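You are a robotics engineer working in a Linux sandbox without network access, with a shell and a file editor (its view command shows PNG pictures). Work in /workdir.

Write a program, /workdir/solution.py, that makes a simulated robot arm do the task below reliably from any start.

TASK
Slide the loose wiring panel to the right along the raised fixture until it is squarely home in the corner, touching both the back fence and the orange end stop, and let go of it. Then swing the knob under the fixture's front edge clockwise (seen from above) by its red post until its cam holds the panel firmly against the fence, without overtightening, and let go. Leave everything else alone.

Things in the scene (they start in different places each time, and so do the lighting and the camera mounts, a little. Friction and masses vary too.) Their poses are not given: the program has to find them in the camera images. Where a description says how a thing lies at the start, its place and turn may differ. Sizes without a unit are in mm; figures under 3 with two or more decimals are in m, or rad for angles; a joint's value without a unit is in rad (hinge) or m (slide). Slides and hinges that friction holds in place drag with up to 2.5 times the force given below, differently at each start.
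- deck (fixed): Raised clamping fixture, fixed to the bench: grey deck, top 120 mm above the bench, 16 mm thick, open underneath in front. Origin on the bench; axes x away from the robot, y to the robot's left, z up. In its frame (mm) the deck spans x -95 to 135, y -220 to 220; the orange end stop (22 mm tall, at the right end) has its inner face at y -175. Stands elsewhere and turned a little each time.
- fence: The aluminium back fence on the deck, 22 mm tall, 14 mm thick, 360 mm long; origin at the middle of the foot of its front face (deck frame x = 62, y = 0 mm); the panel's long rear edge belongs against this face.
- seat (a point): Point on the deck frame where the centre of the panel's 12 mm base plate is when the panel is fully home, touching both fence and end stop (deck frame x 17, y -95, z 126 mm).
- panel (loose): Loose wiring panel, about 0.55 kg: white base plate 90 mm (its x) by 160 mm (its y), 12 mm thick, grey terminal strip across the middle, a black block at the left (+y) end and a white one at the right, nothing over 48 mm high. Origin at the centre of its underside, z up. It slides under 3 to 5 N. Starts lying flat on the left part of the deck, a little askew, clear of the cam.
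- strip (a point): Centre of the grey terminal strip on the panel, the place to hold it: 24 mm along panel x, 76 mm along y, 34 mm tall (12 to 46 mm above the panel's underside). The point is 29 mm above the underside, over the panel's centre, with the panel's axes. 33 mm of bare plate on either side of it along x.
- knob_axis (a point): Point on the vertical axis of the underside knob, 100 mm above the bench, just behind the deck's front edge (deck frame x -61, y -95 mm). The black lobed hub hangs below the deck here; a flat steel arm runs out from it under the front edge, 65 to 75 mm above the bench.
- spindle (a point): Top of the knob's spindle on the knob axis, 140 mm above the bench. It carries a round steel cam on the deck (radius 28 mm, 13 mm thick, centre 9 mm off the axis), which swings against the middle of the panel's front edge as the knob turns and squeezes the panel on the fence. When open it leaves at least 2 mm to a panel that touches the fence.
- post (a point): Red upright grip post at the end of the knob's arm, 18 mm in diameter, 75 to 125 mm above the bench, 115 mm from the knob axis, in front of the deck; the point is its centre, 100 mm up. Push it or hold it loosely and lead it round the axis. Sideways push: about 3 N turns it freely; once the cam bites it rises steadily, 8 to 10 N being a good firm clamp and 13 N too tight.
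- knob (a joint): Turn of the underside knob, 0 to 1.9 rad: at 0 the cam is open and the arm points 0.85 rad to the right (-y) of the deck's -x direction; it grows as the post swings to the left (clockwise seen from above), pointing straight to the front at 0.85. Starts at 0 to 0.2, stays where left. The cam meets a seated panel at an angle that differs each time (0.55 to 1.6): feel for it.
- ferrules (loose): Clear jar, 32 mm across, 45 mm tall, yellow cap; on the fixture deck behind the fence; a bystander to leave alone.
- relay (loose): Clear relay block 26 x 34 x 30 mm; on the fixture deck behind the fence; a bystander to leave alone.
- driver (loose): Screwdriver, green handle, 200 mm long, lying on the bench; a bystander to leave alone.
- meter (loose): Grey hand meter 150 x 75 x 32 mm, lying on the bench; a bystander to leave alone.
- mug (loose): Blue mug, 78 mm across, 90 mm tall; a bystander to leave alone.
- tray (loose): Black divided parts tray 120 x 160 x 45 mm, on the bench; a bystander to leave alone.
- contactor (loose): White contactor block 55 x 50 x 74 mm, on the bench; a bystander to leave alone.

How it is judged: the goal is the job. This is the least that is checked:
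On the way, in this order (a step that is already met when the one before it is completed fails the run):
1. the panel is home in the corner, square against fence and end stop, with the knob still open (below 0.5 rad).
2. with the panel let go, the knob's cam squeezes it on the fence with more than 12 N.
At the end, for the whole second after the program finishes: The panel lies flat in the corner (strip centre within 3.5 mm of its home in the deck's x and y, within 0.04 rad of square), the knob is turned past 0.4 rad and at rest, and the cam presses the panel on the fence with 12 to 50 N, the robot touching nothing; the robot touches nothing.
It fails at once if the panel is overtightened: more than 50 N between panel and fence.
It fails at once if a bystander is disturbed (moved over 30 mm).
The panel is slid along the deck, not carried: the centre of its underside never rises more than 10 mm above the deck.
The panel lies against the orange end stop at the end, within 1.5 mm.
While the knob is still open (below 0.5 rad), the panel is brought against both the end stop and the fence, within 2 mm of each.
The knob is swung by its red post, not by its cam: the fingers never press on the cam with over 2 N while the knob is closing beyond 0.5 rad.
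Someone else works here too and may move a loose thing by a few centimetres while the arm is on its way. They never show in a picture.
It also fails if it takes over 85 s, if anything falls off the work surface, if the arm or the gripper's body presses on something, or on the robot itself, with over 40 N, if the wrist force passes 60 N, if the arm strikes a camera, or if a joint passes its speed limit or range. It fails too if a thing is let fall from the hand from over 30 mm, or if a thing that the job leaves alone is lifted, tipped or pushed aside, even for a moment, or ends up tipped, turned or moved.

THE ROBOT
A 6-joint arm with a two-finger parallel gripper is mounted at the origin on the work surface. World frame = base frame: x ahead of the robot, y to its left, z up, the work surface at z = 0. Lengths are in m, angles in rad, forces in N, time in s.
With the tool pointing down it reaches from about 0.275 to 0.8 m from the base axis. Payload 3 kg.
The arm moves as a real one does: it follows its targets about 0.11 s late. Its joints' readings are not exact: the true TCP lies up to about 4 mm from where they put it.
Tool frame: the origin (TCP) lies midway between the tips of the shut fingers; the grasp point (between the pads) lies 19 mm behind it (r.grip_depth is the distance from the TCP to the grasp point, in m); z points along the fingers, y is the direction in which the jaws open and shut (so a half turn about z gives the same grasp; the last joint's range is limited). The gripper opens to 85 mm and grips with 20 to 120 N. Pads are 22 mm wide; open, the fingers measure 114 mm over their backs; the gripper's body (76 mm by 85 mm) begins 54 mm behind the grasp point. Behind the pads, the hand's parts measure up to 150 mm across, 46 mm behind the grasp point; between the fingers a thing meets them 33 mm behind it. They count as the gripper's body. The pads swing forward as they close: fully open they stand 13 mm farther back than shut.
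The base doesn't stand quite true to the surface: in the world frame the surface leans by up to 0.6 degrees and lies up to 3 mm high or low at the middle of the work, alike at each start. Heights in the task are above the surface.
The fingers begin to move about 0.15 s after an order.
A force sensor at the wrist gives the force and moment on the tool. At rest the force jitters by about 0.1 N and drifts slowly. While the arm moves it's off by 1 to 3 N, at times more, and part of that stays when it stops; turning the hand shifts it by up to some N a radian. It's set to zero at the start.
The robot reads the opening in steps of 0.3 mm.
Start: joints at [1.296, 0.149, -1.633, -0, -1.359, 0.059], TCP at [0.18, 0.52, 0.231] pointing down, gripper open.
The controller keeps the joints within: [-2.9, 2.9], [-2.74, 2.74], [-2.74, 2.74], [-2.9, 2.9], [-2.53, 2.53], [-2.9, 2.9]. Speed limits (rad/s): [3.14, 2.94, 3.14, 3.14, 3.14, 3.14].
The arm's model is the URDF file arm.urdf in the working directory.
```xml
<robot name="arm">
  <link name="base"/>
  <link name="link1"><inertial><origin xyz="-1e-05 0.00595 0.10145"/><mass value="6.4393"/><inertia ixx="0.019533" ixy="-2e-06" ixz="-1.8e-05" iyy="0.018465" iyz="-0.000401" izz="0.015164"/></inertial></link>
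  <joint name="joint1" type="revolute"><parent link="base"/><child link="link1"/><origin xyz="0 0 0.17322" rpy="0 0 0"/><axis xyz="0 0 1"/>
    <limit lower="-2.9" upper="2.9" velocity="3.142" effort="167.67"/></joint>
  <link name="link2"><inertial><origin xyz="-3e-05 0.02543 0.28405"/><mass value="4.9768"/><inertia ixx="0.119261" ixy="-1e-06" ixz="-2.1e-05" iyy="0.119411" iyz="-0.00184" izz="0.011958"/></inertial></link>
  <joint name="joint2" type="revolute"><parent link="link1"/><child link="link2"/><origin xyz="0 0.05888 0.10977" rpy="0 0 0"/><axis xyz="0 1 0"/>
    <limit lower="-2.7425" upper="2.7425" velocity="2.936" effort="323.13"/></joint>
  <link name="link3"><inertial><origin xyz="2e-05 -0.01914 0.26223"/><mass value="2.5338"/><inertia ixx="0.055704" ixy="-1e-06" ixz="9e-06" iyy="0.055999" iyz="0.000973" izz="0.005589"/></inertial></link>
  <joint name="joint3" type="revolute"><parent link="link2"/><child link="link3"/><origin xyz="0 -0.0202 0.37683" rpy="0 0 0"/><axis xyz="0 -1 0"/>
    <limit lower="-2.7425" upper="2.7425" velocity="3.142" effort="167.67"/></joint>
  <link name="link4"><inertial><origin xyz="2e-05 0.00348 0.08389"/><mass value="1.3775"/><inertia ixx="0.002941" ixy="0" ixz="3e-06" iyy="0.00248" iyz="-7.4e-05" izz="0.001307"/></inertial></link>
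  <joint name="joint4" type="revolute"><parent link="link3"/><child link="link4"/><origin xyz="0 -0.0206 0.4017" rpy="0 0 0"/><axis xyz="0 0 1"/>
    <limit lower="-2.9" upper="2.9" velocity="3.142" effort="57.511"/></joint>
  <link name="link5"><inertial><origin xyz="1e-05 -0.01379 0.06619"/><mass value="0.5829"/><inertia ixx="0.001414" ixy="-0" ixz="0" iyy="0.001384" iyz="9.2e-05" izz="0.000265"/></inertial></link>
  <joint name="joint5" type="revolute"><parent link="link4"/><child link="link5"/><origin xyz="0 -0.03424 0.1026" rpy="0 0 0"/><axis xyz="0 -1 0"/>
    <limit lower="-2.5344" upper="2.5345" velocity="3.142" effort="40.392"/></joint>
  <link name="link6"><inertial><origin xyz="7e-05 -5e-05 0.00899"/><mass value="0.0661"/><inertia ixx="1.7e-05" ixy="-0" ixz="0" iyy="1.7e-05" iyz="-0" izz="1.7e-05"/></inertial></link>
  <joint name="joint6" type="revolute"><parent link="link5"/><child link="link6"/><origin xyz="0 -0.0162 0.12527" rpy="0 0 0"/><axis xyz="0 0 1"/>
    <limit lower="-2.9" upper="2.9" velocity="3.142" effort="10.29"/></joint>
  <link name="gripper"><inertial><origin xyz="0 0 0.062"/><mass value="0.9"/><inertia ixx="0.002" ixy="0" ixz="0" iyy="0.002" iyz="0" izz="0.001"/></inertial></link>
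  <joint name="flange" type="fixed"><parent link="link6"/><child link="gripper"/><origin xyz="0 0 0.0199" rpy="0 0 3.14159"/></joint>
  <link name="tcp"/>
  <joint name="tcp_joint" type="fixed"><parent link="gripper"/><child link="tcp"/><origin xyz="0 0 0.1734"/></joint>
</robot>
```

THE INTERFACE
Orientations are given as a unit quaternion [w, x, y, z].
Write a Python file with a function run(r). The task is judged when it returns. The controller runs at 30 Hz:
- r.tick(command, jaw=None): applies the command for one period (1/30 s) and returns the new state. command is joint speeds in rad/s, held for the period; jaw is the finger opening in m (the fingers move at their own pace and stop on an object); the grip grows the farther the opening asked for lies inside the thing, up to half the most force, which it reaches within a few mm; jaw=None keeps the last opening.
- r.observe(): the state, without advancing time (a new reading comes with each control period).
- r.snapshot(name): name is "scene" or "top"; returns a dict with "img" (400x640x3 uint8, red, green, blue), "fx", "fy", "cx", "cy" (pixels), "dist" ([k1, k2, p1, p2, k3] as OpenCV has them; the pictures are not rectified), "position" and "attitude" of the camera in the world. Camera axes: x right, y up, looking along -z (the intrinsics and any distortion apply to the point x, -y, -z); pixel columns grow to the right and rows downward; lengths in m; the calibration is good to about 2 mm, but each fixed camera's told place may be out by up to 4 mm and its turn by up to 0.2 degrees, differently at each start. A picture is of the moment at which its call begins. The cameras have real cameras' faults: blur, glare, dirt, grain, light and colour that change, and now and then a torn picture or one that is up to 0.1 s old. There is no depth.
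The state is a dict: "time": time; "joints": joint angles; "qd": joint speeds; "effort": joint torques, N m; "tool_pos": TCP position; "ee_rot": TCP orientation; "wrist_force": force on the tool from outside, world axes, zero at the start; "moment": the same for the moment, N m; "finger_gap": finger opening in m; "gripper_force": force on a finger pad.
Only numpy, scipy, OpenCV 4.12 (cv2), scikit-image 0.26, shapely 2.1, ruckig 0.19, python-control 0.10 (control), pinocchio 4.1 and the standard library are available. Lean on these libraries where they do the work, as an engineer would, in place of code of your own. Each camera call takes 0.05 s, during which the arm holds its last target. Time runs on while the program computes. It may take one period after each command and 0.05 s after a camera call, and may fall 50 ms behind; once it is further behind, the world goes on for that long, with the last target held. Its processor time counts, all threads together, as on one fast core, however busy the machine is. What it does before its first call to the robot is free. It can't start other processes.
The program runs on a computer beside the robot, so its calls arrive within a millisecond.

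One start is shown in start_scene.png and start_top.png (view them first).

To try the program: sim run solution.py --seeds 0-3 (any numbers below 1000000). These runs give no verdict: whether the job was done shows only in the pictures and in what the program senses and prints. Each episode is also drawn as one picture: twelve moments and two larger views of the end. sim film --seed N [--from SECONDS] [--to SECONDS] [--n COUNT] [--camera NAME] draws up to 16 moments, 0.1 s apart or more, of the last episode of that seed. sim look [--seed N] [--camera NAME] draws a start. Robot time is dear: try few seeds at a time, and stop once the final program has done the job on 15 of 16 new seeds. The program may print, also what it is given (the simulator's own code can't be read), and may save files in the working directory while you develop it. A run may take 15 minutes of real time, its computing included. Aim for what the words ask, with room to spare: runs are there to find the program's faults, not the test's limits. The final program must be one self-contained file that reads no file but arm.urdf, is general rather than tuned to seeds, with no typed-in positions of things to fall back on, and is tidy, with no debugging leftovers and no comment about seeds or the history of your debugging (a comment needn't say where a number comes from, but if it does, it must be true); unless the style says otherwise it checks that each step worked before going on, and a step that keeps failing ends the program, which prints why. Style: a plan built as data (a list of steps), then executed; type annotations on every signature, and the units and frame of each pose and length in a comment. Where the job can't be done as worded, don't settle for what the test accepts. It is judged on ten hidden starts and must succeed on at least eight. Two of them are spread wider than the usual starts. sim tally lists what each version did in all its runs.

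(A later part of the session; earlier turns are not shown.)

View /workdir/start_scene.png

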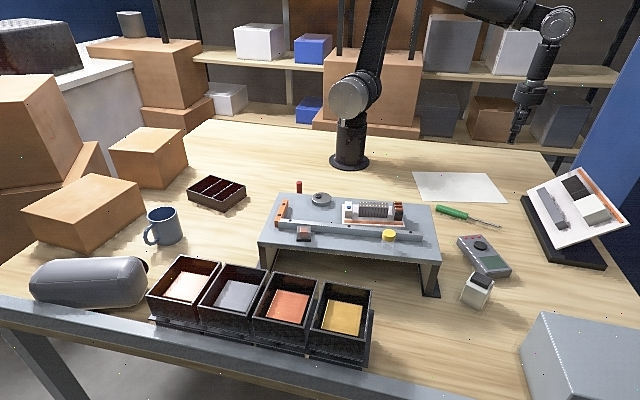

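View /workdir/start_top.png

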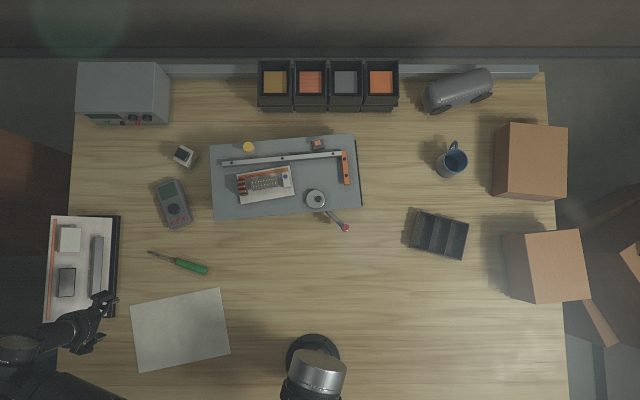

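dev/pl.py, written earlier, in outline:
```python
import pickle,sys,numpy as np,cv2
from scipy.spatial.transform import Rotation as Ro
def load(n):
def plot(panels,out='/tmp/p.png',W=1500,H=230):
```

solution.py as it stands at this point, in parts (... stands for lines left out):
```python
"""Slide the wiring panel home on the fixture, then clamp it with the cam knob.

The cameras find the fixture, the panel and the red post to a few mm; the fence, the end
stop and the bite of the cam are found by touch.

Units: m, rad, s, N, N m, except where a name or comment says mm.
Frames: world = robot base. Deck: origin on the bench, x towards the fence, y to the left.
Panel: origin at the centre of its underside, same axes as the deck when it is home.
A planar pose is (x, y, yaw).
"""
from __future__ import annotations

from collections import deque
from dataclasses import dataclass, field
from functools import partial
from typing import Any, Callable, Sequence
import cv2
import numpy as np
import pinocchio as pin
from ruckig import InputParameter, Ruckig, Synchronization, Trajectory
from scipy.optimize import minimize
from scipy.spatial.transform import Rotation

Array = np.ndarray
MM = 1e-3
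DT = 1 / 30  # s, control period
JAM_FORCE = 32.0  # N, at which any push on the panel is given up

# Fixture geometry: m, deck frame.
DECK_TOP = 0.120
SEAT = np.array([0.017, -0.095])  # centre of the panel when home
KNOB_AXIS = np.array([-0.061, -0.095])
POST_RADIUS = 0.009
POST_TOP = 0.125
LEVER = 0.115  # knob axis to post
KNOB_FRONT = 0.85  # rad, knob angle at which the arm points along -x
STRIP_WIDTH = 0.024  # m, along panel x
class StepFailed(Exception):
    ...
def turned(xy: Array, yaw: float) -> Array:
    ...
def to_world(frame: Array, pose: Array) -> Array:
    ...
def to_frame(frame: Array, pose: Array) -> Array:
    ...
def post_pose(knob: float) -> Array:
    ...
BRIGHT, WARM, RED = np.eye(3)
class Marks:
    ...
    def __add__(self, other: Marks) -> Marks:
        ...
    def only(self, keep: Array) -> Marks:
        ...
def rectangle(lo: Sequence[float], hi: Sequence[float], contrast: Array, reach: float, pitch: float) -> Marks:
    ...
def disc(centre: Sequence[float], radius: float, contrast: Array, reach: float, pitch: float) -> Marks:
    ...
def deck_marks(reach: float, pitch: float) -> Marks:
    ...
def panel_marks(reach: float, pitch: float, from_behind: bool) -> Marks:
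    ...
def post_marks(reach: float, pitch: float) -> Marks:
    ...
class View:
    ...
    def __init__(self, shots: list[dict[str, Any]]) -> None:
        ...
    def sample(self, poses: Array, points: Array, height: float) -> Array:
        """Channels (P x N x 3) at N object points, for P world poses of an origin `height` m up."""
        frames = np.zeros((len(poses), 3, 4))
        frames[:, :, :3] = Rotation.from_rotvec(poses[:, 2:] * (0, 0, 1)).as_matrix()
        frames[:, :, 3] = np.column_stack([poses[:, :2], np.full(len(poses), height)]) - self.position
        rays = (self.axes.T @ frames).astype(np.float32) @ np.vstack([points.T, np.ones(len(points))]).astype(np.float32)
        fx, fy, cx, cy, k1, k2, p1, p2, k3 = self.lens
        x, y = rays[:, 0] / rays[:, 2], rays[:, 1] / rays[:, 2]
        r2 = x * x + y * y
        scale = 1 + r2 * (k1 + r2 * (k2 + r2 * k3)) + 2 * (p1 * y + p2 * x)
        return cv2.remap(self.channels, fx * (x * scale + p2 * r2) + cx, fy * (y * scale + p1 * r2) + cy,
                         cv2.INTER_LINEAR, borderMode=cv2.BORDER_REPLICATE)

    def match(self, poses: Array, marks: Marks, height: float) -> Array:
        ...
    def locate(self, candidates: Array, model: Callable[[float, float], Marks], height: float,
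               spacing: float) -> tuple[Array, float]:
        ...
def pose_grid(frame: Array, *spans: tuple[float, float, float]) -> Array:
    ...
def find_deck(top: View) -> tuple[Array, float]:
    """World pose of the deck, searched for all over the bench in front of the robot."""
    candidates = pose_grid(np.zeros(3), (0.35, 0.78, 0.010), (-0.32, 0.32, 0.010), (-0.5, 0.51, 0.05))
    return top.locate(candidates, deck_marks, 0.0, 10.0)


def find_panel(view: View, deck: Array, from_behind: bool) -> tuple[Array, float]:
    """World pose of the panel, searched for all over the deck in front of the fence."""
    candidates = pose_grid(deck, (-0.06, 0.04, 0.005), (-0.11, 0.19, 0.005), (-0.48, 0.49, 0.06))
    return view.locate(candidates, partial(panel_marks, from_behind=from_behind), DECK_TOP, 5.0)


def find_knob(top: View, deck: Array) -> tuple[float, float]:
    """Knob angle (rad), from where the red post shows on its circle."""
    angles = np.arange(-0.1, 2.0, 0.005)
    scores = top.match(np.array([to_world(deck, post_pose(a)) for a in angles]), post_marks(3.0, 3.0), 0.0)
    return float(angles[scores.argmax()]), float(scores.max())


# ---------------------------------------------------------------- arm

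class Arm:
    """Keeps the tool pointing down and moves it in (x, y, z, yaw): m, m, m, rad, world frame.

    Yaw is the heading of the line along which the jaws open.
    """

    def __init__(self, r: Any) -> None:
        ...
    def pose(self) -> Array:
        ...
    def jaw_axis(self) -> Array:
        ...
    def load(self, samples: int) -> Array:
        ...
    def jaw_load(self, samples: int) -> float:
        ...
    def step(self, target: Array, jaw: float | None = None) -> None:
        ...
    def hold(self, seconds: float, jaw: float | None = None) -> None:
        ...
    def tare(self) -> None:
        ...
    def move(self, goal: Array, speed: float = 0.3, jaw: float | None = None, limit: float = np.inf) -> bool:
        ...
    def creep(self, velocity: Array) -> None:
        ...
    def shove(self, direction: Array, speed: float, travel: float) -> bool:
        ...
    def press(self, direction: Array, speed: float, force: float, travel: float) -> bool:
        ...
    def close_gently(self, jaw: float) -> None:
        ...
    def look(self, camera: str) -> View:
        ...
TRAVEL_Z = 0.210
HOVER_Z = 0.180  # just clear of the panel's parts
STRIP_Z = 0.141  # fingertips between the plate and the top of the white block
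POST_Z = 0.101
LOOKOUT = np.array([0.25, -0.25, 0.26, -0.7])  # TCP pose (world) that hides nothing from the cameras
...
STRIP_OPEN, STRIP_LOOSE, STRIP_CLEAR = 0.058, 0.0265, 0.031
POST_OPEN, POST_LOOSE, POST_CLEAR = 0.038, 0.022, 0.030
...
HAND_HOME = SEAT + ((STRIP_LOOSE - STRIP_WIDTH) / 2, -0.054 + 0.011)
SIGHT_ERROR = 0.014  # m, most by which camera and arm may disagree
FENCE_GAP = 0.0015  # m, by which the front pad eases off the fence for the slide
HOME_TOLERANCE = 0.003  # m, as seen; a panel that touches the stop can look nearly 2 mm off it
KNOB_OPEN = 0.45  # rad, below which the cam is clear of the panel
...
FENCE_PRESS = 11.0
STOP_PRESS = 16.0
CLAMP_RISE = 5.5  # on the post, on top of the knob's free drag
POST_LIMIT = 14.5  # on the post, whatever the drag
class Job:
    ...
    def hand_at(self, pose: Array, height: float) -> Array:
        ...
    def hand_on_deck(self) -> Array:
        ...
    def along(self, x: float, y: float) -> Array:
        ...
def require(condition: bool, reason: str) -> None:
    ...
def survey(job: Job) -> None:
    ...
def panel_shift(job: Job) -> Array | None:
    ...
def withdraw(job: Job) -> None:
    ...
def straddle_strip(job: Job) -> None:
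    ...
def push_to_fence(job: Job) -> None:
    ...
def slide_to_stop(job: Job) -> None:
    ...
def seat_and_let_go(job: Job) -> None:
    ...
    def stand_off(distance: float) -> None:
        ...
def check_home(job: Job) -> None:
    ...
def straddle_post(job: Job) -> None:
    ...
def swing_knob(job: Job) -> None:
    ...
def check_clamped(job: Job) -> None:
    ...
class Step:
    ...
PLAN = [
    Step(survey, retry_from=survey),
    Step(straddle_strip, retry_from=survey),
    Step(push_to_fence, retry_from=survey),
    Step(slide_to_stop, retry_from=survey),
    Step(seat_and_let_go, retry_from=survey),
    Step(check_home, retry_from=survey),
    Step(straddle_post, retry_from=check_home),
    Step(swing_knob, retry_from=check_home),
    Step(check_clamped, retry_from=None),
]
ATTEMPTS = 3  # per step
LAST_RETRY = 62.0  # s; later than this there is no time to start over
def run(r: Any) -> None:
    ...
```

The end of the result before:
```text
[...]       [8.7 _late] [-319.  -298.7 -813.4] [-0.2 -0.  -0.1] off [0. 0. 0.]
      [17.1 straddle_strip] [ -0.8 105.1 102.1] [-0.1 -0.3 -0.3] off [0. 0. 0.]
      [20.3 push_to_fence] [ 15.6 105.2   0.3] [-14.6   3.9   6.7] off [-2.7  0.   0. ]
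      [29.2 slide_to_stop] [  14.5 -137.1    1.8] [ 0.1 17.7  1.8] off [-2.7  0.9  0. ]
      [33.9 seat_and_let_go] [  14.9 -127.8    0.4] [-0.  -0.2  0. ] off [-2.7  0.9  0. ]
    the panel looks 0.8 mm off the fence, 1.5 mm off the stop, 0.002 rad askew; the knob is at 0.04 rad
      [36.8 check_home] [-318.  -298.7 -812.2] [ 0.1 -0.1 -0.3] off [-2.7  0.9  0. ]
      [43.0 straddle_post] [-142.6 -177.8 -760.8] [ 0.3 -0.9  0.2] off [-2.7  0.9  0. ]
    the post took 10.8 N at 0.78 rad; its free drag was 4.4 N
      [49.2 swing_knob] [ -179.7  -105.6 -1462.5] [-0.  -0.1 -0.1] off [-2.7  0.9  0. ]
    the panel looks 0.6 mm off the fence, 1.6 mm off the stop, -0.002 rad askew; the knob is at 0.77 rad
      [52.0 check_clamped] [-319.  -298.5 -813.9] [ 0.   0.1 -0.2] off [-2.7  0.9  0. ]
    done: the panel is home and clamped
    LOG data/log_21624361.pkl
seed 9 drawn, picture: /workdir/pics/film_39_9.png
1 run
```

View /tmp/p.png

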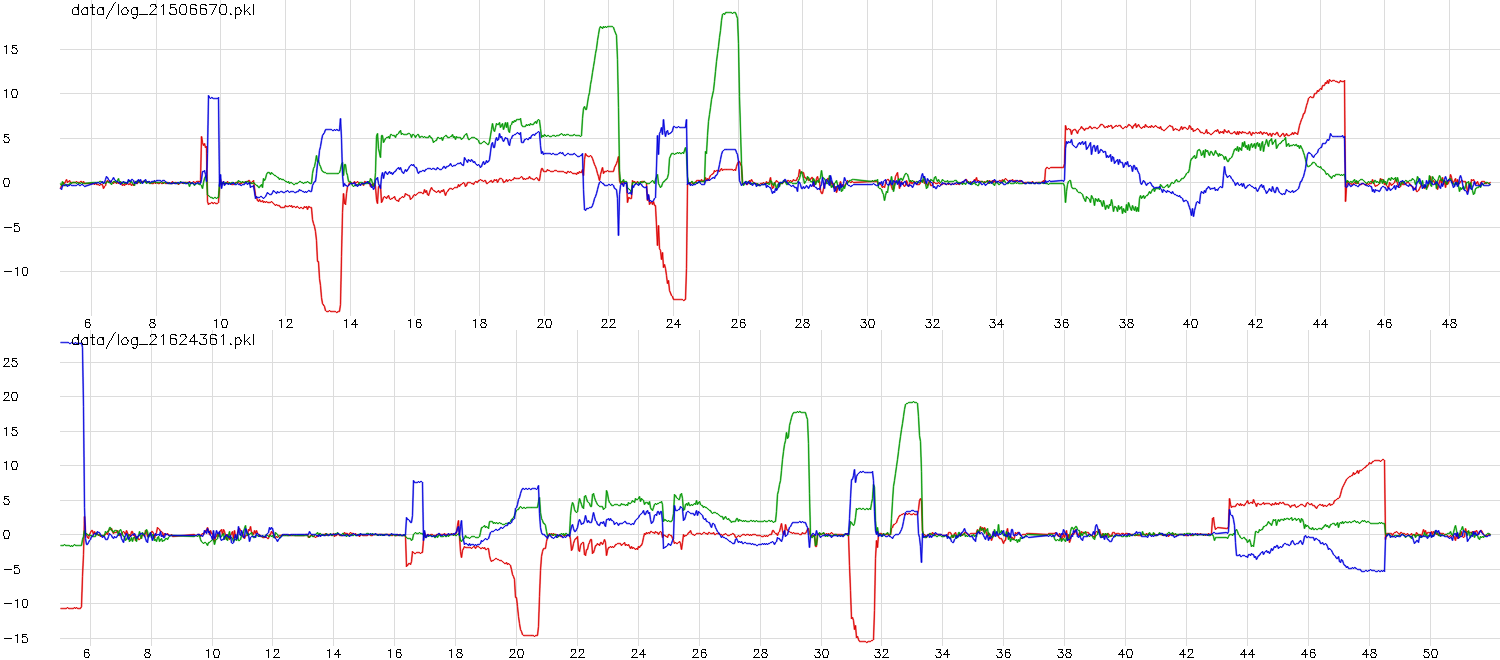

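```bash
cd /workdir; cat > dev/back.py <<'E'
import sys; sys.path.insert(0,'.')
from solution import *
from pl import load,Ro
for n in sys.argv[1:]:
    d,S=load(n); T=[s[2] for s in S if s[0]=='top']; v0,v1=View(T[-6:-3]),View(T[-3:])
    D,_=find_deck(v1); k0,k1=find_knob(v0,D)[0],find_knob(v1,D)[0]
    j=Ro.from_quat(d['ee_rot'],scalar_first=True).as_matrix()[:,:,1]; f=((d['wrist_force']-d['zero'])*j).sum(1)
    m=np.flatnonzero((d['tool_pos'][:,2]<.106)&(f>2.5)); out=[]
    for i,k in((m[0],k0),(m[-3],k1)):
        post=to_world(D,post_pose(k))[:2]; e=d['tool_pos'][i,:2]-post
        out+=[(turned(e,-D[2])*1e3).round(1), round(-e@j[i,:2]*1e3,1), round(-(d['target'][i,:2]-d['tool_pos'][i,:2])@j[i,:2]*1e3,1)]
    print(n[-12:],round(k1,2),*out)
E
python dev/back.py data/log_21211848.pkl data/log_21205258.pkl data/log_21207549.pkl data/log_21208944.pkl data/log_21303699.pkl data/log_21303060.pkl data/log_21506670.pkl; sed -n '/^class Arm/,$p' solution.py
```

```text
21211848.pkl 1.01 [5.7 3.5] -1.3 0.4 [4.4 5.9] 6.6 0.8
21205258.pkl 1.34 [3.5 1.3] -1.2 0.2 [1.5 4.3] 4.5 2.8
21207549.pkl 1.36 [3.2 3.6] 1.1 1.9 [6.2 5.7] 8.1 0.2
21208944.pkl 1.6 [2.8 4.5] 1.4 2.3 [5.4 7. ] 8.7 5.3
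21303699.pkl 0.98 [2.1 2.3] 0.3 2.2 [2.3 3.6] 3.9 0.4
21303060.pkl 0.77 [-2.4  0.1] 1.8 2.3 [-2.6  1.5] 1.6 0.2
21506670.pkl 1.5 [2.6 0.3] -1.3 2.2 [2.5 3.7] 4.4 4.7
class Arm:
    """Keeps the tool pointing down and moves it in (x, y, z, yaw): m, m, m, rad, world frame.

    Yaw is the heading of the line along which the jaws open.
    """

    def __init__(self, r: Any) -> None:
        self.model = pin.buildModelFromUrdf("arm.urdf")
        self.data = self.model.createData()
        self.tcp = self.model.getFrameId("tcp")
        self.r = r
        self.state = r.observe()
        self.joints = np.array(self.state["joints"])  # commanded
        self.target = self.pose  # commanded TCP pose
        self.readings: deque[Array] = deque(maxlen=8)
        self.zero = np.zeros(3)

    @property
    def pose(self) -> Array:
        """Measured TCP pose."""
        tool_y = Rotation.from_quat(self.state["ee_rot"], scalar_first=True).as_matrix()[:, 1]
        return np.append(self.state["tool_pos"], np.arctan2(tool_y[1], tool_y[0]))

    @property
    def jaw_axis(self) -> Array:
        """Level unit vector (world) along which the jaws open."""
        return turned(np.array([1.0, 0.0]), self.pose[3])

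    def load(self, samples: int) -> Array:
        """Mean of the latest readings of the force on the tool (N, world)."""
        return np.mean(list(self.readings)[-samples:], axis=0) - self.zero

    def jaw_load(self, samples: int) -> float:
        """The part of the load (N) that lies along the jaw axis."""
        return float(self.load(samples)[:2] @ self.jaw_axis)

    def step(self, target: Array, jaw: float | None = None) -> None:
        """Command a nearby TCP pose for one period."""
        c, s = np.cos(target[3]), np.sin(target[3])
        rotation = np.array([[-s, c, 0], [c, s, 0], [0, 0, -1]])
        joints = self.joints.copy()
        for _ in range(2):
            jacobian = pin.computeFrameJacobian(self.model, self.data, joints, self.tcp, pin.LOCAL_WORLD_ALIGNED)
            now = pin.updateFramePlacement(self.model, self.data, self.tcp)
            error = np.append(target[:3] - now.translation, pin.log3(rotation @ now.rotation.T))
            joints += np.linalg.solve(jacobian, error)
        if np.any(np.abs(joints) > self.model.upperPositionLimit - 0.03):
            raise StepFailed("the pose is outside the arm's joint range")
        speeds = (joints - self.joints) / DT
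        speeds /= max(1.0, np.abs(speeds).max() / 2.0)
        self.state = self.r.tick(speeds, jaw=jaw)
        self.joints += speeds * DT
        self.target = np.array(target)
        self.readings.append(np.array(self.state["wrist_force"]))

    def hold(self, seconds: float, jaw: float | None = None) -> None:
        """Stand still, optionally ordering a jaw opening (m)."""
        for _ in range(round(seconds / DT)):
            self.step(self.target, jaw)

    def tare(self) -> None:
        """Come to rest and take the present load as zero."""
        self.hold(0.5)
        self.zero = np.mean(self.readings, axis=0)

    def move(self, goal: Array, speed: float = 0.3, jaw: float | None = None, limit: float = np.inf) -> bool:
        """Straight jerk-limited move at `speed` m/s; stops and gives False if the force passes `limit` N."""
        plan = InputParameter(4)
        plan.current_position, plan.target_position = list(self.target), list(goal)
        plan.max_velocity = [speed] * 3 + [1.0]
        plan.max_acceleration = [0.6] * 3 + [2.0]
        plan.max_jerk = [3.0] * 3 + [10.0]
        plan.synchronization = Synchronization.Phase
        path = Trajectory(4)
        Ruckig(4).calculate(plan, path)
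        for t in np.arange(DT, path.duration + DT, DT):
            self.step(np.array(path.at_time(min(t, path.duration))[0]), jaw)
            if np.linalg.norm(self.load(1)) > limit:
                self.move(self.pose)
                return False
        return True

    def creep(self, velocity: Array) -> None:
        """One period at a level velocity (m/s, world), rising if need be so as not to bear down."""
        rise = np.clip(0.0006 * (self.load(3)[2] - 1.0), 0.0, 0.002)  # m/s
        self.step(self.target + np.append(velocity, (rise, 0)) * DT)

    def shove(self, direction: Array, speed: float, travel: float) -> bool:
        """Push `travel` m at `speed` m/s along a level unit vector (world); False on a jam."""
        for _ in range(round(travel / (speed * DT))):
            self.creep(direction * speed)
            if -self.load(2)[:2] @ direction > JAM_FORCE:
                return False
        return True

    def press(self, direction: Array, speed: float, force: float, travel: float) -> bool:
        """Creep at `speed` m/s along a level unit vector (world) until held fast with over `force` N.

        Friction alone can resist as hard, so the hand must also have stalled. False if that does
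        not happen within `travel` m and JAM_FORCE.
        """
        progress: deque[float] = deque(maxlen=7)
        for _ in range(round(travel / (speed * DT))):
            self.creep(direction * speed)
            progress.append(self.pose[:2] @ direction)
            stalled = len(progress) == 7 and progress[-1] - progress[0] < 0.3 * speed * 6 * DT
            resistance = -self.load(2)[:2] @ direction
            if stalled and resistance > force:
                self.hold(0.2)
                return True
            if resistance > JAM_FORCE:
                break
        return False

    def close_gently(self, jaw: float) -> None:
        """Narrow the jaws to `jaw` m at 30 mm/s; the hand gives way if one finger is blocked."""
        opening = self.state["finger_gap"]
        for _ in range(round(4.0 / DT)):
            blocked = self.jaw_load(2)
            if abs(blocked) > 8.0:
                self.step(self.target + np.append(np.sign(blocked) * 0.012 * DT * self.jaw_axis, (0, 0)))
            elif opening > jaw:
                opening = max(jaw, opening - 0.03 * DT)
                self.step(self.target, opening)
            else:
                self.hold(0.35)
                return
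        raise StepFailed("the fingers cannot close")

    def look(self, camera: str) -> View:
        """A picture from the named camera."""
        return View([self.r.snapshot(camera) for _ in range(3)])


# ---------------------------------------------------------------- the job
#
# The joints stick over a few mm, so a rigid grip would either carry the panel or grind it
# into the deck. The fingers therefore straddle the strip loosely and only push: the front
# pad on the strip towards the fence, the fingers' sides on the white block towards the stop.

# TCP heights: m above the bench.
TRAVEL_Z = 0.210
HOVER_Z = 0.180  # just clear of the panel's parts
STRIP_Z = 0.141  # fingertips between the plate and the top of the white block
POST_Z = 0.101
LOOKOUT = np.array([0.25, -0.25, 0.26, -0.7])  # TCP pose (world) that hides nothing from the cameras

# Jaw openings: m.
STRIP_OPEN, STRIP_LOOSE, STRIP_CLEAR = 0.058, 0.0265, 0.031
POST_OPEN, POST_LOOSE, POST_CLEAR = 0.038, 0.022, 0.030

# Where the TCP is (m, deck frame) when the loose fingers hold the panel home: the white
# block's face is 54 mm right of the panel's centre and a pad is 22 mm wide.
HAND_HOME = SEAT + ((STRIP_LOOSE - STRIP_WIDTH) / 2, -0.054 + 0.011)
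SIGHT_ERROR = 0.014  # m, most by which camera and arm may disagree
FENCE_GAP = 0.0015  # m, by which the front pad eases off the fence for the slide
HOME_TOLERANCE = 0.003  # m, as seen; a panel that touches the stop can look nearly 2 mm off it
KNOB_OPEN = 0.45  # rad, below which the cam is clear of the panel

# Forces: N.
FENCE_PRESS = 11.0
STOP_PRESS = 16.0
CLAMP_RISE = 5.5  # on the post, on top of the knob's free drag
POST_LIMIT = 14.5  # on the post, whatever the drag


@dataclass
class Job:
    """The arm and what is known of the scene. Poses are (m, m, rad), world frame."""
    arm: Arm
    deck: Array = field(default_factory=lambda: np.zeros(3))
    panel: Array = field(default_factory=lambda: np.zeros(3))
    panel_from_behind: Array = field(default_factory=lambda: np.zeros(3))  # as the scene camera has it
    knob: float = 0.0  # rad
    felt_offset: Array = field(default_factory=lambda: np.zeros(3))  # deck frame, as felt minus as seen

    def hand_at(self, pose: Array, height: float) -> Array:
        """World TCP pose for a planar pose in the deck frame and a height (m)."""
        return np.insert(to_world(self.deck, pose + self.felt_offset), 2, height)

    def hand_on_deck(self) -> Array:
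        """Measured planar pose of the TCP in the deck frame as seen."""
        return to_frame(self.deck, np.delete(self.arm.pose, 2))

    def along(self, x: float, y: float) -> Array:
        """A deck-frame vector in world axes."""
        return turned(np.array([x, y]), self.deck[2])


def require(condition: bool, reason: str) -> None:
    """Fail the present step unless the condition holds."""
    if not condition:
        raise StepFailed(reason)


def survey(job: Job) -> None:
    """Find deck, panel and knob from above, and note how the scene camera sees the panel."""
    top, scene = job.arm.look("top"), job.arm.look("scene")
    job.deck, score = find_deck(top)
    require(score > 0.2, f"the fixture does not show (score {score:.2f})")
    job.panel, score = find_panel(top, job.deck, from_behind=False)
    require(score > 0.15, f"the panel does not show on the deck (score {score:.2f})")
    job.knob, score = find_knob(top, job.deck)
    require(score > 0.2, f"the red post does not show (score {score:.2f})")
    nearby = pose_grid(job.panel, (-0.021, 0.022, 0.003), (-0.015, 0.016, 0.003), (-0.06, 0.07, 0.02))
    job.panel_from_behind, _ = scene.locate(nearby, partial(panel_marks, from_behind=True), DECK_TOP, 3.0)


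def panel_shift(job: Job) -> Array | None:
    """How the panel's world pose has changed, by the scene camera, which sees under the hand."""
    scene = job.arm.look("scene")
    pose, score = find_panel(scene, job.deck, from_behind=True)
    unmoved = scene.match(job.panel_from_behind[None], panel_marks(2.0, 3.0, True), DECK_TOP)[0]
    shift = pose - job.panel_from_behind
    if score < max(1.25 * unmoved, 0.15) or (np.hypot(*shift[:2]) < 0.005 and abs(shift[2]) < 0.06):
        return None
    return shift


def withdraw(job: Job) -> None:
    """Lift straight up and stand where the cameras see the whole fixture."""
    arm = job.arm
    arm.move(np.array([*arm.target[:2], max(arm.target[2], TRAVEL_Z), arm.target[3]]), 0.15)
    arm.move(LOOKOUT)
    arm.hold(0.2)


def straddle_strip(job: Job) -> None:
    """Put a finger on either side of the strip, following the panel if someone has moved it."""
    arm = job.arm
    require(job.knob < KNOB_OPEN, f"the knob is not open ({job.knob:.2f} rad)")
    job.felt_offset = np.zeros(3)
    arm.move(np.insert(job.panel, 2, TRAVEL_Z), jaw=STRIP_OPEN)
    for _ in range(3):
        arm.move(np.insert(job.panel, 2, HOVER_Z))
        arm.tare()
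        shift = panel_shift(job)
        if shift is None:
            break
        print(f"the panel has been moved by {np.hypot(*shift[:2]) / MM:.0f} mm")
        job.panel, job.panel_from_behind = job.panel + shift, job.panel_from_behind + shift
    require(shift is None, "the panel keeps moving")
    require(arm.move(np.insert(job.panel, 2, STRIP_Z), 0.025, limit=6.0), "a finger landed on something")
    arm.tare()
    arm.close_gently(STRIP_WIDTH - 0.001)
    require(arm.state["gripper_force"] > 2.0, "the strip is not between the fingers")
    arm.hold(0.3, STRIP_LOOSE)


def push_to_fence(job: Job) -> None:
    """Square the panel and push it back until the fence is felt."""
    arm = job.arm
    arm.move(np.append(arm.target[:3], job.deck[2]))
    travel = HAND_HOME[0] - job.hand_on_deck()[0] + SIGHT_ERROR + 0.005
    require(arm.press(job.along(1, 0), 0.008, FENCE_PRESS, travel), "the fence was not felt")
    job.felt_offset[0] = job.hand_on_deck()[0] - HAND_HOME[0]
    require(abs(job.felt_offset[0]) < SIGHT_ERROR, "the panel stopped short of the fence")


def slide_to_stop(job: Job) -> None:
    """Slide the panel along the fence, behind the open cam, until the end stop is felt."""
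    arm = job.arm
    arm.move(job.hand_at(np.array([HAND_HOME[0] - FENCE_GAP, job.hand_on_deck()[1], 0]), STRIP_Z))
    clear_run = job.hand_on_deck()[1] - HAND_HOME[1] - SIGHT_ERROR
    require(arm.shove(job.along(0, -1), 0.04, clear_run), "the panel jammed on its way along the fence")
    require(arm.press(job.along(0, -1), 0.006, STOP_PRESS, 2 * SIGHT_ERROR + 0.004), "the end stop was not felt")
    job.felt_offset[1] = job.hand_on_deck()[1] - HAND_HOME[1]


def seat_and_let_go(job: Job) -> None:
    """Press the panel on the fence, then on the stop, one at a time so that friction holds neither off."""
    arm = job.arm

    def stand_off(distance: float) -> None:
        """Centre the fingers on the strip, `distance` m short of the white block."""
        arm.move(job.hand_at(np.array([SEAT[0], HAND_HOME[1] + distance, 0]), arm.target[2]), 0.03)

    stand_off(0.010)
    arm.hold(0.4, STRIP_CLEAR)
    require(arm.press(job.along(1, 0), 0.006, FENCE_PRESS, 0.014), "the fence was not felt in the corner")
    stand_off(0.003)
    require(arm.press(job.along(0, -1), 0.006, STOP_PRESS, 0.014), "the end stop was not felt in the corner")
    stand_off(0.010)
    arm.hold(0.4, STRIP_CLEAR + 0.010)


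def check_home(job: Job) -> None:
    """From the lookout, see that the panel lies square in the corner."""
    withdraw(job)
    survey(job)
    x, y, yaw = to_frame(job.deck, job.panel) - np.append(SEAT, 0)
    found = f"the panel looks {-x / MM:.1f} mm off the fence, {y / MM:.1f} mm off the stop, {yaw:.3f} rad askew"
    require(abs(x) < HOME_TOLERANCE and abs(y) < HOME_TOLERANCE and abs(yaw) < 0.025, found)
    print(f"{found}; the knob is at {job.knob:.2f} rad")


def straddle_post(job: Job) -> None:
    """Take the red post loosely between the pads, which face along its swing."""
    arm, pose = job.arm, post_pose(job.knob)
    require(job.knob < KNOB_OPEN, "the cam may already bite, so the knob's free drag cannot be felt")
    arm.move(job.hand_at(pose, TRAVEL_Z), jaw=POST_OPEN)
    arm.move(job.hand_at(pose, POST_TOP + 0.015))
    arm.tare()
    require(arm.move(job.hand_at(pose, POST_Z), 0.03, limit=6.0), "a finger landed on something")
    arm.tare()
    arm.close_gently(POST_LOOSE)
    require(panel_shift(job) is None, "the panel has been moved out of the corner")


def swing_knob(job: Job) -> None:
    """Lead the post round until the push rises by CLAMP_RISE over the free drag, then let go.

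    The drag is taken from a little way back along the swing, which also cancels the
    sensor's drift as the hand turns.
    """
    arm, start = job.arm, job.knob
    angles: list[float] = []
    pushes: list[float] = []
    drag, push = np.inf, 0.0
    while push < min(drag + CLAMP_RISE, POST_LIMIT):
        require(job.knob < 1.9, "the cam did not bite")
        job.knob += (0.05 if push > drag + 1.5 else 0.18) * DT
        arm.step(job.hand_at(post_pose(job.knob), POST_Z))
        push = arm.jaw_load(4)
        if job.knob > start + 0.07:
            angles.append(job.knob)
            pushes.append(push)
            back = job.knob - np.array(angles)
            drag = float(np.median(np.array(pushes)[(back < 0.5) & (back >= min(0.2, back[0] / 2))]))
            require(back[0] < 0.15 or drag > 1.0, "the post is not being led")
    arm.hold(0.4)
    push = arm.jaw_load(6)
    arm.move(job.hand_at(post_pose(job.knob - 0.035), POST_Z), jaw=POST_CLEAR)
    arm.hold(0.3)
    print(f"the post took {push:.1f} N at {job.knob:.2f} rad; its free drag was {drag:.1f} N")
    require(job.knob > 0.5 and push > drag + 4.0, "the knob was stopped by something other than the cam's bite")


def check_clamped(job: Job) -> None:
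    """See that the panel is still home and that the knob has stayed where it was left."""
    left_at = job.knob
    check_home(job)
    require(job.knob > left_at - 0.1, f"the knob is at {job.knob:.2f} rad, not {left_at:.2f}")


@dataclass(frozen=True)
class Step:
    """One entry of the plan. On failure the arm withdraws and goes back to `retry_from`, if any."""
    action: Callable[[Job], None]
    retry_from: Callable[[Job], None] | None


PLAN = [
    Step(survey, retry_from=survey),
    Step(straddle_strip, retry_from=survey),
    Step(push_to_fence, retry_from=survey),
    Step(slide_to_stop, retry_from=survey),
    Step(seat_and_let_go, retry_from=survey),
    Step(check_home, retry_from=survey),
    Step(straddle_post, retry_from=check_home),
    Step(swing_knob, retry_from=check_home),
    Step(check_clamped, retry_from=None),
]
ATTEMPTS = 3  # per step
LAST_RETRY = 62.0  # s; later than this there is no time to start over


def run(r: Any) -> None:
    """Work through PLAN, going back over steps that fail."""
    job = Job(Arm(r))
    actions = [step.action for step in PLAN]
    failures = [0] * len(PLAN)
    index = 0
    while index < len(PLAN):
        step = PLAN[index]
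        try:
            step.action(job)
            index += 1
        except StepFailed as reason:
            print(f"{step.action.__name__} failed: {reason}")
            failures[index] += 1
            job.arm.hold(0.4, min(job.arm.state["finger_gap"] + 0.010, STRIP_OPEN))
            withdraw(job)
            if step.retry_from is None or failures[index] >= ATTEMPTS or job.arm.state["time"] > LAST_RETRY:
                print(f"giving up: {reason}")
                return
            index = actions.index(step.retry_from)
    print("done: the panel is home and clamped")
```

```bash
cd /workdir; python - <<'E'
s=open('solution.py').read()
def R(a,b):
    global s
    assert a in s,a
    s=s.replace(a,b)
R('speeds /= max(1.0, np.abs(speeds).max() / 2.0)','speeds /= max(1.0, np.abs(speeds).max() / JOINT_SPEED)')
R('JAM_FORCE = 32.0','JOINT_SPEED = 2.0  # rad/s, most that is asked of any joint\nJAM_FORCE = 32.0')
R('''        plan.max_velocity = [speed] * 3 + [1.0]
        plan.max_acceleration = [0.6] * 3 + [2.0]
        plan.max_jerk = [3.0] * 3 + [10.0]''','''        plan.max_velocity = [speed] * 3 + [1.0]  # m/s, rad/s
        plan.max_acceleration = [0.6] * 3 + [2.0]  # m/s^2, rad/s^2
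        plan.max_jerk = [3.0] * 3 + [10.0]  # m/s^3, rad/s^3''')
R('''        progress: deque[float] = deque(maxlen=7)
''','''        window = 6  # periods
        progress: deque[float] = deque(maxlen=window + 1)  # m along the direction
''')
R('len(progress) == 7 and progress[-1] - progress[0] < 0.3 * speed * 6 * DT','len(progress) > window and progress[-1] - progress[0] < 0.3 * speed * window * DT')
R('''            blocked = self.jaw_load(2)
            if abs(blocked) > 8.0:
                self.step(self.target + np.append(np.sign(blocked) * 0.012 * DT * self.jaw_axis, (0, 0)))''','''            blocked = self.jaw_load(2)  # N
            if abs(blocked) > 8.0:
                give = np.sign(blocked) * 0.012 * self.jaw_axis  # m/s, world
                self.step(self.target + np.append(give * DT, (0, 0)))''')
R('self.joints = np.array(self.state["joints"])  # commanded','self.joints = np.array(self.state["joints"])  # rad, commanded')
R('''deque(maxlen=8)
        self.zero = np.zeros(3)''','''deque(maxlen=8)  # N, world
        self.zero = np.zeros(3)  # N, world''')
R('''# Forces: N.
''','''# Speeds of the TCP: m/s.
LIFT_SPEED, LOWER_SPEED, SLIDE_SPEED, FEEL_SPEED = 0.15, 0.025, 0.04, 0.006
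# Speeds of the knob: rad/s.
SWING_SPEED, BITE_SPEED = 0.18, 0.05

# Forces: N.
LANDED = 6.0  # a lowered finger has met something
''')
R('arm.target[3]]), 0.15)','arm.target[3]]), LIFT_SPEED)')
R('STRIP_Z), 0.025, limit=6.0)','STRIP_Z), LOWER_SPEED, limit=LANDED)')
R('POST_Z), 0.03, limit=6.0)','POST_Z), LOWER_SPEED, limit=LANDED)')
R('arm.press(job.along(1, 0), 0.008,','arm.press(job.along(1, 0), 1.3 * FEEL_SPEED,')
R('''+ SIGHT_ERROR + 0.005
''','''+ SIGHT_ERROR + STICTION  # m, deck x
''')
R('FENCE_GAP = 0.0015','STICTION = 0.005  # m, by which the hand may trail its target under load\nFENCE_GAP = 0.0015')
R('HAND_HOME[1] - SIGHT_ERROR\n','HAND_HOME[1] - SIGHT_ERROR  # m, deck y\n')
R('arm.shove(job.along(0, -1), 0.04,','arm.shove(job.along(0, -1), SLIDE_SPEED,')
R('''    require(arm.press(job.along(0, -1), 0.006, STOP_PRESS, 2 * SIGHT_ERROR + 0.004), "the end stop was not felt")''','''    require(arm.press(job.along(0, -1), FEEL_SPEED, STOP_PRESS, 2 * SIGHT_ERROR + STICTION),
            "the end stop was not felt")''')
R('''    arm = job.arm

    def stand_off''','''    arm = job.arm
    near, clear, travel = 0.003, 0.010, 0.014  # m

    def stand_off''')
R('arm.target[2]), 0.03)','arm.target[2]), SLIDE_SPEED)')
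s=s.replace('stand_off(0.010)','stand_off(clear)').replace('stand_off(0.003)','stand_off(near)')
R('0.006, FENCE_PRESS, 0.014)','FEEL_SPEED, FENCE_PRESS, travel)'); R('0.006, STOP_PRESS, 0.014)','FEEL_SPEED, STOP_PRESS, travel)')
R('STRIP_CLEAR + 0.010)','STRIP_CLEAR + clear)')
R('arm.close_gently(STRIP_WIDTH - 0.001)','arm.close_gently(STRIP_PINCH)')
R('STRIP_OPEN, STRIP_LOOSE, STRIP_CLEAR = 0.058, 0.0265, 0.031','STRIP_OPEN, STRIP_PINCH, STRIP_LOOSE, STRIP_CLEAR = 0.058, 0.023, 0.0265, 0.031')
R('job.hand_at(pose, POST_TOP + 0.015)','job.hand_at(pose, OVER_POST_Z)')
R('POST_Z = 0.101\n','OVER_POST_Z = 0.140\nPOST_Z = 0.101  # fingertips halfway down the post\n')
R('(0.05 if push > drag + 1.5 else 0.18)','(BITE_SPEED if push > drag + 1.5 else SWING_SPEED)')
R('''    angles: list[float] = []
    pushes: list[float] = []
    drag, push = np.inf, 0.0''','''    angles: list[float] = []  # rad
    pushes: list[float] = []  # N, along the swing
    drag, push = np.inf, 0.0  # N''')
R('if job.knob > start + 0.07:','if job.knob > start + 0.07:  # rad: the play between pad and post is taken up')
R('back = job.knob - np.array(angles)','back = job.knob - np.array(angles)  # rad')
R('left_at - 0.1,','left_at - 0.12,')
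R('    left_at = job.knob\n','    left_at = job.knob  # rad, as commanded; the post trails that a little\n')
R('''    x, y, yaw = to_frame(job.deck, job.panel) - np.append(SEAT, 0)''','''    x, y, yaw = to_frame(job.deck, job.panel) - np.append(SEAT, 0)  # m, m, rad, deck frame''')
R('''    shift = pose - job.panel_from_behind
''','''    shift = pose - job.panel_from_behind  # m, m, rad, world
''')
R('''by the scene camera, which sees under the hand."""''','''if at all; the scene camera sees under the hand."""''')
R('''            job.arm.hold(0.4, min(job.arm.state["finger_gap"] + 0.010, STRIP_OPEN))''','''            let_go = min(job.arm.state["finger_gap"] + 0.010, STRIP_OPEN)  # m
            job.arm.hold(0.4, let_go)''')
R('''    """Find deck, panel and knob from above, and note how the scene camera sees the panel."""''','''    """Find deck, panel and knob from above, and note where the scene camera has the panel."""''')
R('''    nearby = pose_grid(job.panel,''','''    # The two cameras can disagree by some 15 mm; spans are in m, m, rad, panel frame.
    nearby = pose_grid(job.panel,''')
R('''    candidates = pose_grid(np.zeros(3), (0.35, 0.78, 0.010), (-0.32, 0.32, 0.010), (-0.5, 0.51, 0.05))''','''    spans = (0.35, 0.78, 0.010), (-0.32, 0.32, 0.010), (-0.5, 0.51, 0.05)  # m, m, rad, world
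    candidates = pose_grid(np.zeros(3), *spans)''')
R('''    candidates = pose_grid(deck, (-0.06, 0.04, 0.005), (-0.11, 0.19, 0.005), (-0.48, 0.49, 0.06))''','''    spans = (-0.06, 0.04, 0.005), (-0.11, 0.19, 0.005), (-0.48, 0.49, 0.06)  # m, m, rad, deck frame
    candidates = pose_grid(deck, *spans)''')
R('''        rays = (self.axes.T @ frames).astype(np.float32) @ np.vstack([points.T, np.ones(len(points))]).astype(np.float32)''','''        homogeneous = np.vstack([points.T, np.ones(len(points))]).astype(np.float32)
        rays = (self.axes.T @ frames).astype(np.float32) @ homogeneous  # m, camera frame as OpenCV has it''')
R('Units: m, rad, s, N, N m, except','Units: m, rad, s, N, except')
R('''

# ---------------------------------------------------------------- arm''','''

# ---------------------------------------------------------------- arm''')
open('solution.py','w').write(s)
E
awk 'length>120' solution.py; sed -n 1,215p solution.py; sim run solution.py --seeds 1000-1007
```

```text
"""Slide the wiring panel home on the fixture, then clamp it with the cam knob.

The cameras find the fixture, the panel and the red post to a few mm; the fence, the end
stop and the bite of the cam are found by touch.

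Units: m, rad, s, N, except where a name or comment says mm.
Frames: world = robot base. Deck: origin on the bench, x towards the fence, y to the left.
Panel: origin at the centre of its underside, same axes as the deck when it is home.
A planar pose is (x, y, yaw).
"""
from __future__ import annotations

from collections import deque
from dataclasses import dataclass, field
from functools import partial
from typing import Any, Callable, Sequence

import cv2
import numpy as np
import pinocchio as pin
from ruckig import InputParameter, Ruckig, Synchronization, Trajectory
from scipy.optimize import minimize
from scipy.spatial.transform import Rotation

Array = np.ndarray
MM = 1e-3
DT = 1 / 30  # s, control period
JOINT_SPEED = 2.0  # rad/s, most that is asked of any joint
JAM_FORCE = 32.0  # N, at which any push on the panel is given up

# Fixture geometry: m, deck frame.
DECK_TOP = 0.120
SEAT = np.array([0.017, -0.095])  # centre of the panel when home
KNOB_AXIS = np.array([-0.061, -0.095])
POST_RADIUS = 0.009
POST_TOP = 0.125
LEVER = 0.115  # knob axis to post
KNOB_FRONT = 0.85  # rad, knob angle at which the arm points along -x
STRIP_WIDTH = 0.024  # m, along panel x


class StepFailed(Exception):
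    """A step did not have the effect it should; the message says why."""


# ---------------------------------------------------------------- planar geometry

def turned(xy: Array, yaw: float) -> Array:
    """The vector xy turned anticlockwise by yaw (rad)."""
    c, s = np.cos(yaw), np.sin(yaw)
    return np.array([c * xy[0] - s * xy[1], s * xy[0] + c * xy[1]])


def to_world(frame: Array, pose: Array) -> Array:
    """World pose of a planar pose given in `frame`, itself a world pose (m, m, rad)."""
    return frame + np.append(turned(pose[:2], frame[2]), pose[2])


def to_frame(frame: Array, pose: Array) -> Array:
    """The inverse of to_world."""
    return np.append(turned(pose[:2] - frame[:2], -frame[2]), pose[2] - frame[2])


def post_pose(knob: float) -> Array:
    """Deck-frame pose of the post (m, m, rad); its yaw points against the closing swing."""
    bearing = np.pi + KNOB_FRONT - knob
    return np.append(KNOB_AXIS + turned(np.array([LEVER, 0.0]), bearing), bearing - 1.5 * np.pi)


# ---------------------------------------------------------------- vision

# Contrast of a mark against its surroundings, as weights on a View's three channels.
BRIGHT, WARM, RED = np.eye(3)


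@dataclass(frozen=True)
class Marks:
    """Pairs of points (N x 3, m, object frame) either side of an object's visible edges."""
    inside: Array
    outside: Array
    contrast: Array  # N x 3, expected direction of (inside - outside) in channel space

    def __add__(self, other: Marks) -> Marks:
        return Marks(np.vstack([self.inside, other.inside]), np.vstack([self.outside, other.outside]),
                     np.vstack([self.contrast, other.contrast]))

    def only(self, keep: Array) -> Marks:
        """The marks picked by a boolean mask."""
        return Marks(self.inside[keep], self.outside[keep], self.contrast[keep])


def rectangle(lo: Sequence[float], hi: Sequence[float], contrast: Array, reach: float, pitch: float) -> Marks:
    """Marks round a flat axis-aligned rectangle; corners, half pair length and spacing in mm."""
    lo_hi = np.array([lo, hi], float)
    axes = np.flatnonzero(lo_hi[0] != lo_hi[1])
    edge, outward = [], []
    for along, across in (axes, axes[::-1]):
        count = max(1, round((hi[along] - lo[along]) / pitch))
        for corner, sign in zip(lo_hi, (-1, 1)):
            points = np.tile(corner, (count, 1))
            points[:, along] = lo[along] + (np.arange(count) + 0.5) / count * (hi[along] - lo[along])
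            edge.append(points)
            outward.append(np.tile(sign * reach * np.eye(3)[across], (count, 1)))
    at, out = np.vstack(edge) * MM, np.vstack(outward) * MM
    return Marks(at - out, at + out, np.tile(contrast, (len(at), 1)))


def disc(centre: Sequence[float], radius: float, contrast: Array, reach: float, pitch: float) -> Marks:
    """Marks round a level disc; all lengths in mm."""
    angles = np.linspace(0, 2 * np.pi, max(4, round(2 * np.pi * radius / pitch)), endpoint=False)
    out = np.column_stack([np.cos(angles), np.sin(angles), np.zeros_like(angles)])
    return Marks((centre + (radius - reach) * out) * MM, (centre + (radius + reach) * out) * MM,
                 np.tile(contrast, (len(out), 1)))


def deck_marks(reach: float, pitch: float) -> Marks:
    """The fixture as seen from above (mm, deck frame): deck, fence, end stop, spindle, bolts."""
    outline = rectangle((-95, -220, 120), (135, 220, 120), -WARM, reach, 2 * pitch)
    long_sides = outline.inside[:, 1] == outline.outside[:, 1]  # the fixture's feet blur the two ends
    marks = (outline.only(long_sides)
             + rectangle((62, -175, 142), (76, 180, 142), BRIGHT, reach, 2 * pitch)
             + rectangle((-26, -189, 142), (76, -175, 142), WARM, reach, pitch)
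             + disc((-61, -95, 140), 9, -BRIGHT, reach, pitch))
    for x, y in ((69, 150), (69, 0), (69, -150), (50, -182), (0, -182)):
        marks += disc((x, y, 143), 4, -BRIGHT, min(reach, 2.0), pitch)
    return marks


def panel_marks(reach: float, pitch: float, from_behind: bool) -> Marks:
    """The panel (mm, panel frame): plate, orange stripe, blocks and terminal strip."""
    marks = (rectangle((-45, -80, 12), (45, 80, 12), BRIGHT, reach, 2 * pitch)
             + rectangle((29, -75, 12), (39, 75, 12), WARM, reach, 2 * pitch)
             + rectangle((-22, -74, 36), (22, -54, 36), BRIGHT, reach, pitch)
             + disc((9, -64, 37), 6, -WARM - BRIGHT, reach, pitch))
    if from_behind:
        return (marks + rectangle((12, -38, 12), (12, 38, 46), -BRIGHT, reach, pitch)
                + rectangle((22, 54, 12), (22, 74, 42), -BRIGHT, reach, pitch))
    return marks + rectangle((-22, 54, 42), (22, 74, 42), -BRIGHT, reach, pitch)


def post_marks(reach: float, pitch: float) -> Marks:
    """The top of the red post (mm, about its own axis, height above the bench)."""
    return disc((0, 0, POST_TOP / MM), POST_RADIUS / MM, RED, reach, pitch)


class View:
    """A calibrated picture; the median of several shots drops grain and torn frames."""

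    def __init__(self, shots: list[dict[str, Any]]) -> None:
        shot = shots[-1]
        image = np.median([s["img"] for s in shots], axis=0).astype(np.float32)
        red, green, blue = cv2.split(np.log(cv2.GaussianBlur(image, (0, 0), 0.6) + 12))
        self.channels = cv2.merge([(red + green + blue) / 3, red - blue, red - green])
        self.position = np.asarray(shot["position"])  # m, world
        self.axes = Rotation.from_quat(shot["attitude"], scalar_first=True).as_matrix() * (1, -1, -1)
        self.lens = tuple(float(v) for v in (shot["fx"], shot["fy"], shot["cx"], shot["cy"], *shot["dist"]))

    def sample(self, poses: Array, points: Array, height: float) -> Array:
        """Channels (P x N x 3) at N object points, for P world poses of an origin `height` m up."""
        frames = np.zeros((len(poses), 3, 4))
        frames[:, :, :3] = Rotation.from_rotvec(poses[:, 2:] * (0, 0, 1)).as_matrix()
        frames[:, :, 3] = np.column_stack([poses[:, :2], np.full(len(poses), height)]) - self.position
        homogeneous = np.vstack([points.T, np.ones(len(points))]).astype(np.float32)
        rays = (self.axes.T @ frames).astype(np.float32) @ homogeneous  # m, camera frame as OpenCV has it
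        fx, fy, cx, cy, k1, k2, p1, p2, k3 = self.lens
        x, y = rays[:, 0] / rays[:, 2], rays[:, 1] / rays[:, 2]
        r2 = x * x + y * y
        scale = 1 + r2 * (k1 + r2 * (k2 + r2 * k3)) + 2 * (p1 * y + p2 * x)
        return cv2.remap(self.channels, fx * (x * scale + p2 * r2) + cx, fy * (y * scale + p1 * r2) + cy,
                         cv2.INTER_LINEAR, borderMode=cv2.BORDER_REPLICATE)

    def match(self, poses: Array, marks: Marks, height: float) -> Array:
        """How well the marks show at each world pose; strong edges saturate."""
        scores = []
        for batch in np.array_split(poses, len(poses) // 1000 + 1):
            step = self.sample(batch, marks.inside, height) - self.sample(batch, marks.outside, height)
            step = np.einsum("pnc,nc->pn", step, marks.contrast.astype(np.float32))
            scores.append((step / np.sqrt(np.abs(step) + 0.1)).mean(axis=1))
        return np.concatenate(scores)

    def locate(self, candidates: Array, model: Callable[[float, float], Marks], height: float,
               spacing: float) -> tuple[Array, float]:
        """Best world pose near candidates that lie about `spacing` mm apart, and its score."""
        rough = self.match(candidates, model(0.7 * spacing, 2.5 * spacing), height)
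        start = candidates[rough.argmax()]
        for reach in (4.0, 2.0):  # mm
            marks = model(reach, 3.0)
            simplex = start + np.vstack([np.zeros(3), np.diag([reach * MM, reach * MM, 0.008 * reach])])
            fit = minimize(lambda pose: -self.match(pose[None], marks, height)[0], start, method="Nelder-Mead",
                           options={"initial_simplex": simplex, "xatol": 2e-4, "fatol": 1e-3})
            start = fit.x
        return start, -float(fit.fun)


def pose_grid(frame: Array, *spans: tuple[float, float, float]) -> Array:
    """World poses on a grid in `frame`; spans are (low, high, step) for x, y (m) and yaw (rad)."""
    x, y, yaw = (axis.ravel() for axis in np.meshgrid(*(np.arange(*span) for span in spans)))
    return frame + np.column_stack([*turned(np.array([x, y]), frame[2]), yaw])


def find_deck(top: View) -> tuple[Array, float]:
    """World pose of the deck, searched for all over the bench in front of the robot."""
    spans = (0.35, 0.78, 0.010), (-0.32, 0.32, 0.010), (-0.5, 0.51, 0.05)  # m, m, rad, world
    candidates = pose_grid(np.zeros(3), *spans)
    return top.locate(candidates, deck_marks, 0.0, 10.0)


def find_panel(view: View, deck: Array, from_behind: bool) -> tuple[Array, float]:
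    """World pose of the panel, searched for all over the deck in front of the fence."""
    spans = (-0.06, 0.04, 0.005), (-0.11, 0.19, 0.005), (-0.48, 0.49, 0.06)  # m, m, rad, deck frame
    candidates = pose_grid(deck, *spans)
    return view.locate(candidates, partial(panel_marks, from_behind=from_behind), DECK_TOP, 5.0)


def find_knob(top: View, deck: Array) -> tuple[float, float]:
seed 1000: ran (46.34 s, 0.91 s of it while the program computed)
  peaks (forces smoothed over 0.04 s; joint_speed as a share of its limit): {'wrist_N': 17.83, 'joint_speed': 0.55}
  printed:
    the panel looks 0.6 mm off the fence, 0.6 mm off the stop, 0.000 rad askew; the knob is at 0.10 rad
    the post took 8.6 N at 0.92 rad; its free drag was 3.2 N
    check_clamped failed: the panel looks 3.1 mm off the fence, 0.3 mm off the stop, 0.054 rad askew
    giving up: the panel looks 3.1 mm off the fence, 0.3 mm off the stop, 0.054 rad askew
seed 1001: ran (50.17 s, 0.87 s of it while the program computed)
  peaks (forces smoothed over 0.04 s; joint_speed as a share of its limit): {'wrist_N': 24.66, 'joint_speed': 0.44}
  printed:
    the panel looks 0.7 mm off the fence, 0.1 mm off the stop, 0.001 rad askew; the knob is at 0.02 rad
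    the post took 10.4 N at 1.39 rad; its free drag was 4.6 N
    the panel looks 0.5 mm off the fence, 0.2 mm off the stop, -0.001 rad askew; the knob is at 1.38 rad
    done: the panel is home and clamped
seed 1002: ran (46.73 s, 0.92 s of it while the program computed)
  peaks (forces smoothed over 0.04 s; joint_speed as a share of its limit): {'wrist_N': 18.53, 'joint_speed': 0.48}
  printed:
    the panel looks 1.0 mm off the fence, 0.9 mm off the stop, -0.000 rad askew; the knob is at 0.07 rad
    the post took 9.9 N at 0.97 rad; its free drag was 3.8 N
    the panel looks 0.6 mm off the fence, 1.0 mm off the stop, -0.000 rad askew; the knob is at 0.95 rad
    done: the panel is home and clamped
seed 1003: ran (49.99 s, 1.02 s of it while the program computed)
  peaks (forces smoothed over 0.04 s; joint_speed as a share of its limit): {'wrist_N': 20.13, 'joint_speed': 0.44}
  printed:
    the panel looks 0.6 mm off the fence, 1.2 mm off the stop, 0.003 rad askew; the knob is at 0.13 rad
    the post took 9.6 N at 1.47 rad; its free drag was 3.6 N
    the panel looks 0.5 mm off the fence, 1.3 mm off the stop, 0.002 rad askew; the knob is at 1.44 rad
    done: the panel is home and clamped
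seed 1004: ran (45.66 s, 0.82 s of it while the program computed)
  peaks (forces smoothed over 0.04 s; joint_speed as a share of its limit): {'wrist_N': 18.59, 'joint_speed': 0.54}
  printed:
    the panel looks 0.8 mm off the fence, 0.9 mm off the stop, 0.001 rad askew; the knob is at 0.02 rad
    the post took 12.0 N at 0.88 rad; its free drag was 6.3 N
    the panel looks 0.6 mm off the fence, 1.0 mm off the stop, -0.001 rad askew; the knob is at 0.85 rad
    done: the panel is home and clamped
seed 1005: ran (48.48 s, 0.91 s of it while the program computed)
  peaks (forces smoothed over 0.04 s; joint_speed as a share of its limit): {'wrist_N': 19.69, 'joint_speed': 0.6}
  printed:
    the panel looks 0.5 mm off the fence, 0.8 mm off the stop, 0.004 rad askew; the knob is at 0.02 rad
    the post took 9.6 N at 1.25 rad; its free drag was 3.3 N
    the panel looks 0.3 mm off the fence, 0.8 mm off the stop, -0.001 rad askew; the knob is at 1.22 rad
    done: the panel is home and clamped
seed 1006: ran (48.85 s, 0.62 s of it while the program computed)
  peaks (forces smoothed over 0.04 s; joint_speed as a share of its limit): {'wrist_N': 21.54, 'joint_speed': 0.47}
  printed:
    the panel looks 1.1 mm off the fence, 1.1 mm off the stop, 0.000 rad askew; the knob is at 0.08 rad
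    the post took 11.7 N at 1.46 rad; its free drag was 6.1 N
    the panel looks 0.8 mm off the fence, 0.8 mm off the stop, -0.001 rad askew; the knob is at 1.41 rad
    done: the panel is home and clamped
seed 1007: ran (45.32 s, 0.78 s of it while the program computed)
  peaks (forces smoothed over 0.04 s; joint_speed as a share of its limit): {'wrist_N': 18.77, 'joint_speed': 0.51}
  printed:
    the panel looks 0.3 mm off the fence, 1.2 mm off the stop, -0.000 rad askew; the knob is at 0.14 rad
    the post took 11.1 N at 0.81 rad; its free drag was 4.9 N
    the panel looks 0.4 mm off the fence, 1.1 mm off the stop, -0.000 rad askew; the knob is at 0.81 rad
    done: the panel is home and clamped
seed 1000 drawn, picture: /workdir/pics/film_47_1000.png
seed 1001 drawn, picture: /workdir/pics/film_47_1001.png
seed 1002 drawn, picture: /workdir/pics/film_47_1002.png
seed 1003 drawn, picture: /workdir/pics/film_47_1003.png
seed 1004 drawn, picture: /workdir/pics/film_47_1004.png
seed 1005 drawn, picture: /workdir/pics/film_47_1005.png
seed 1006 drawn, picture: /workdir/pics/film_47_1006.png
seed 1007 drawn, picture: /workdir/pics/film_47_1007.png
8 run
```

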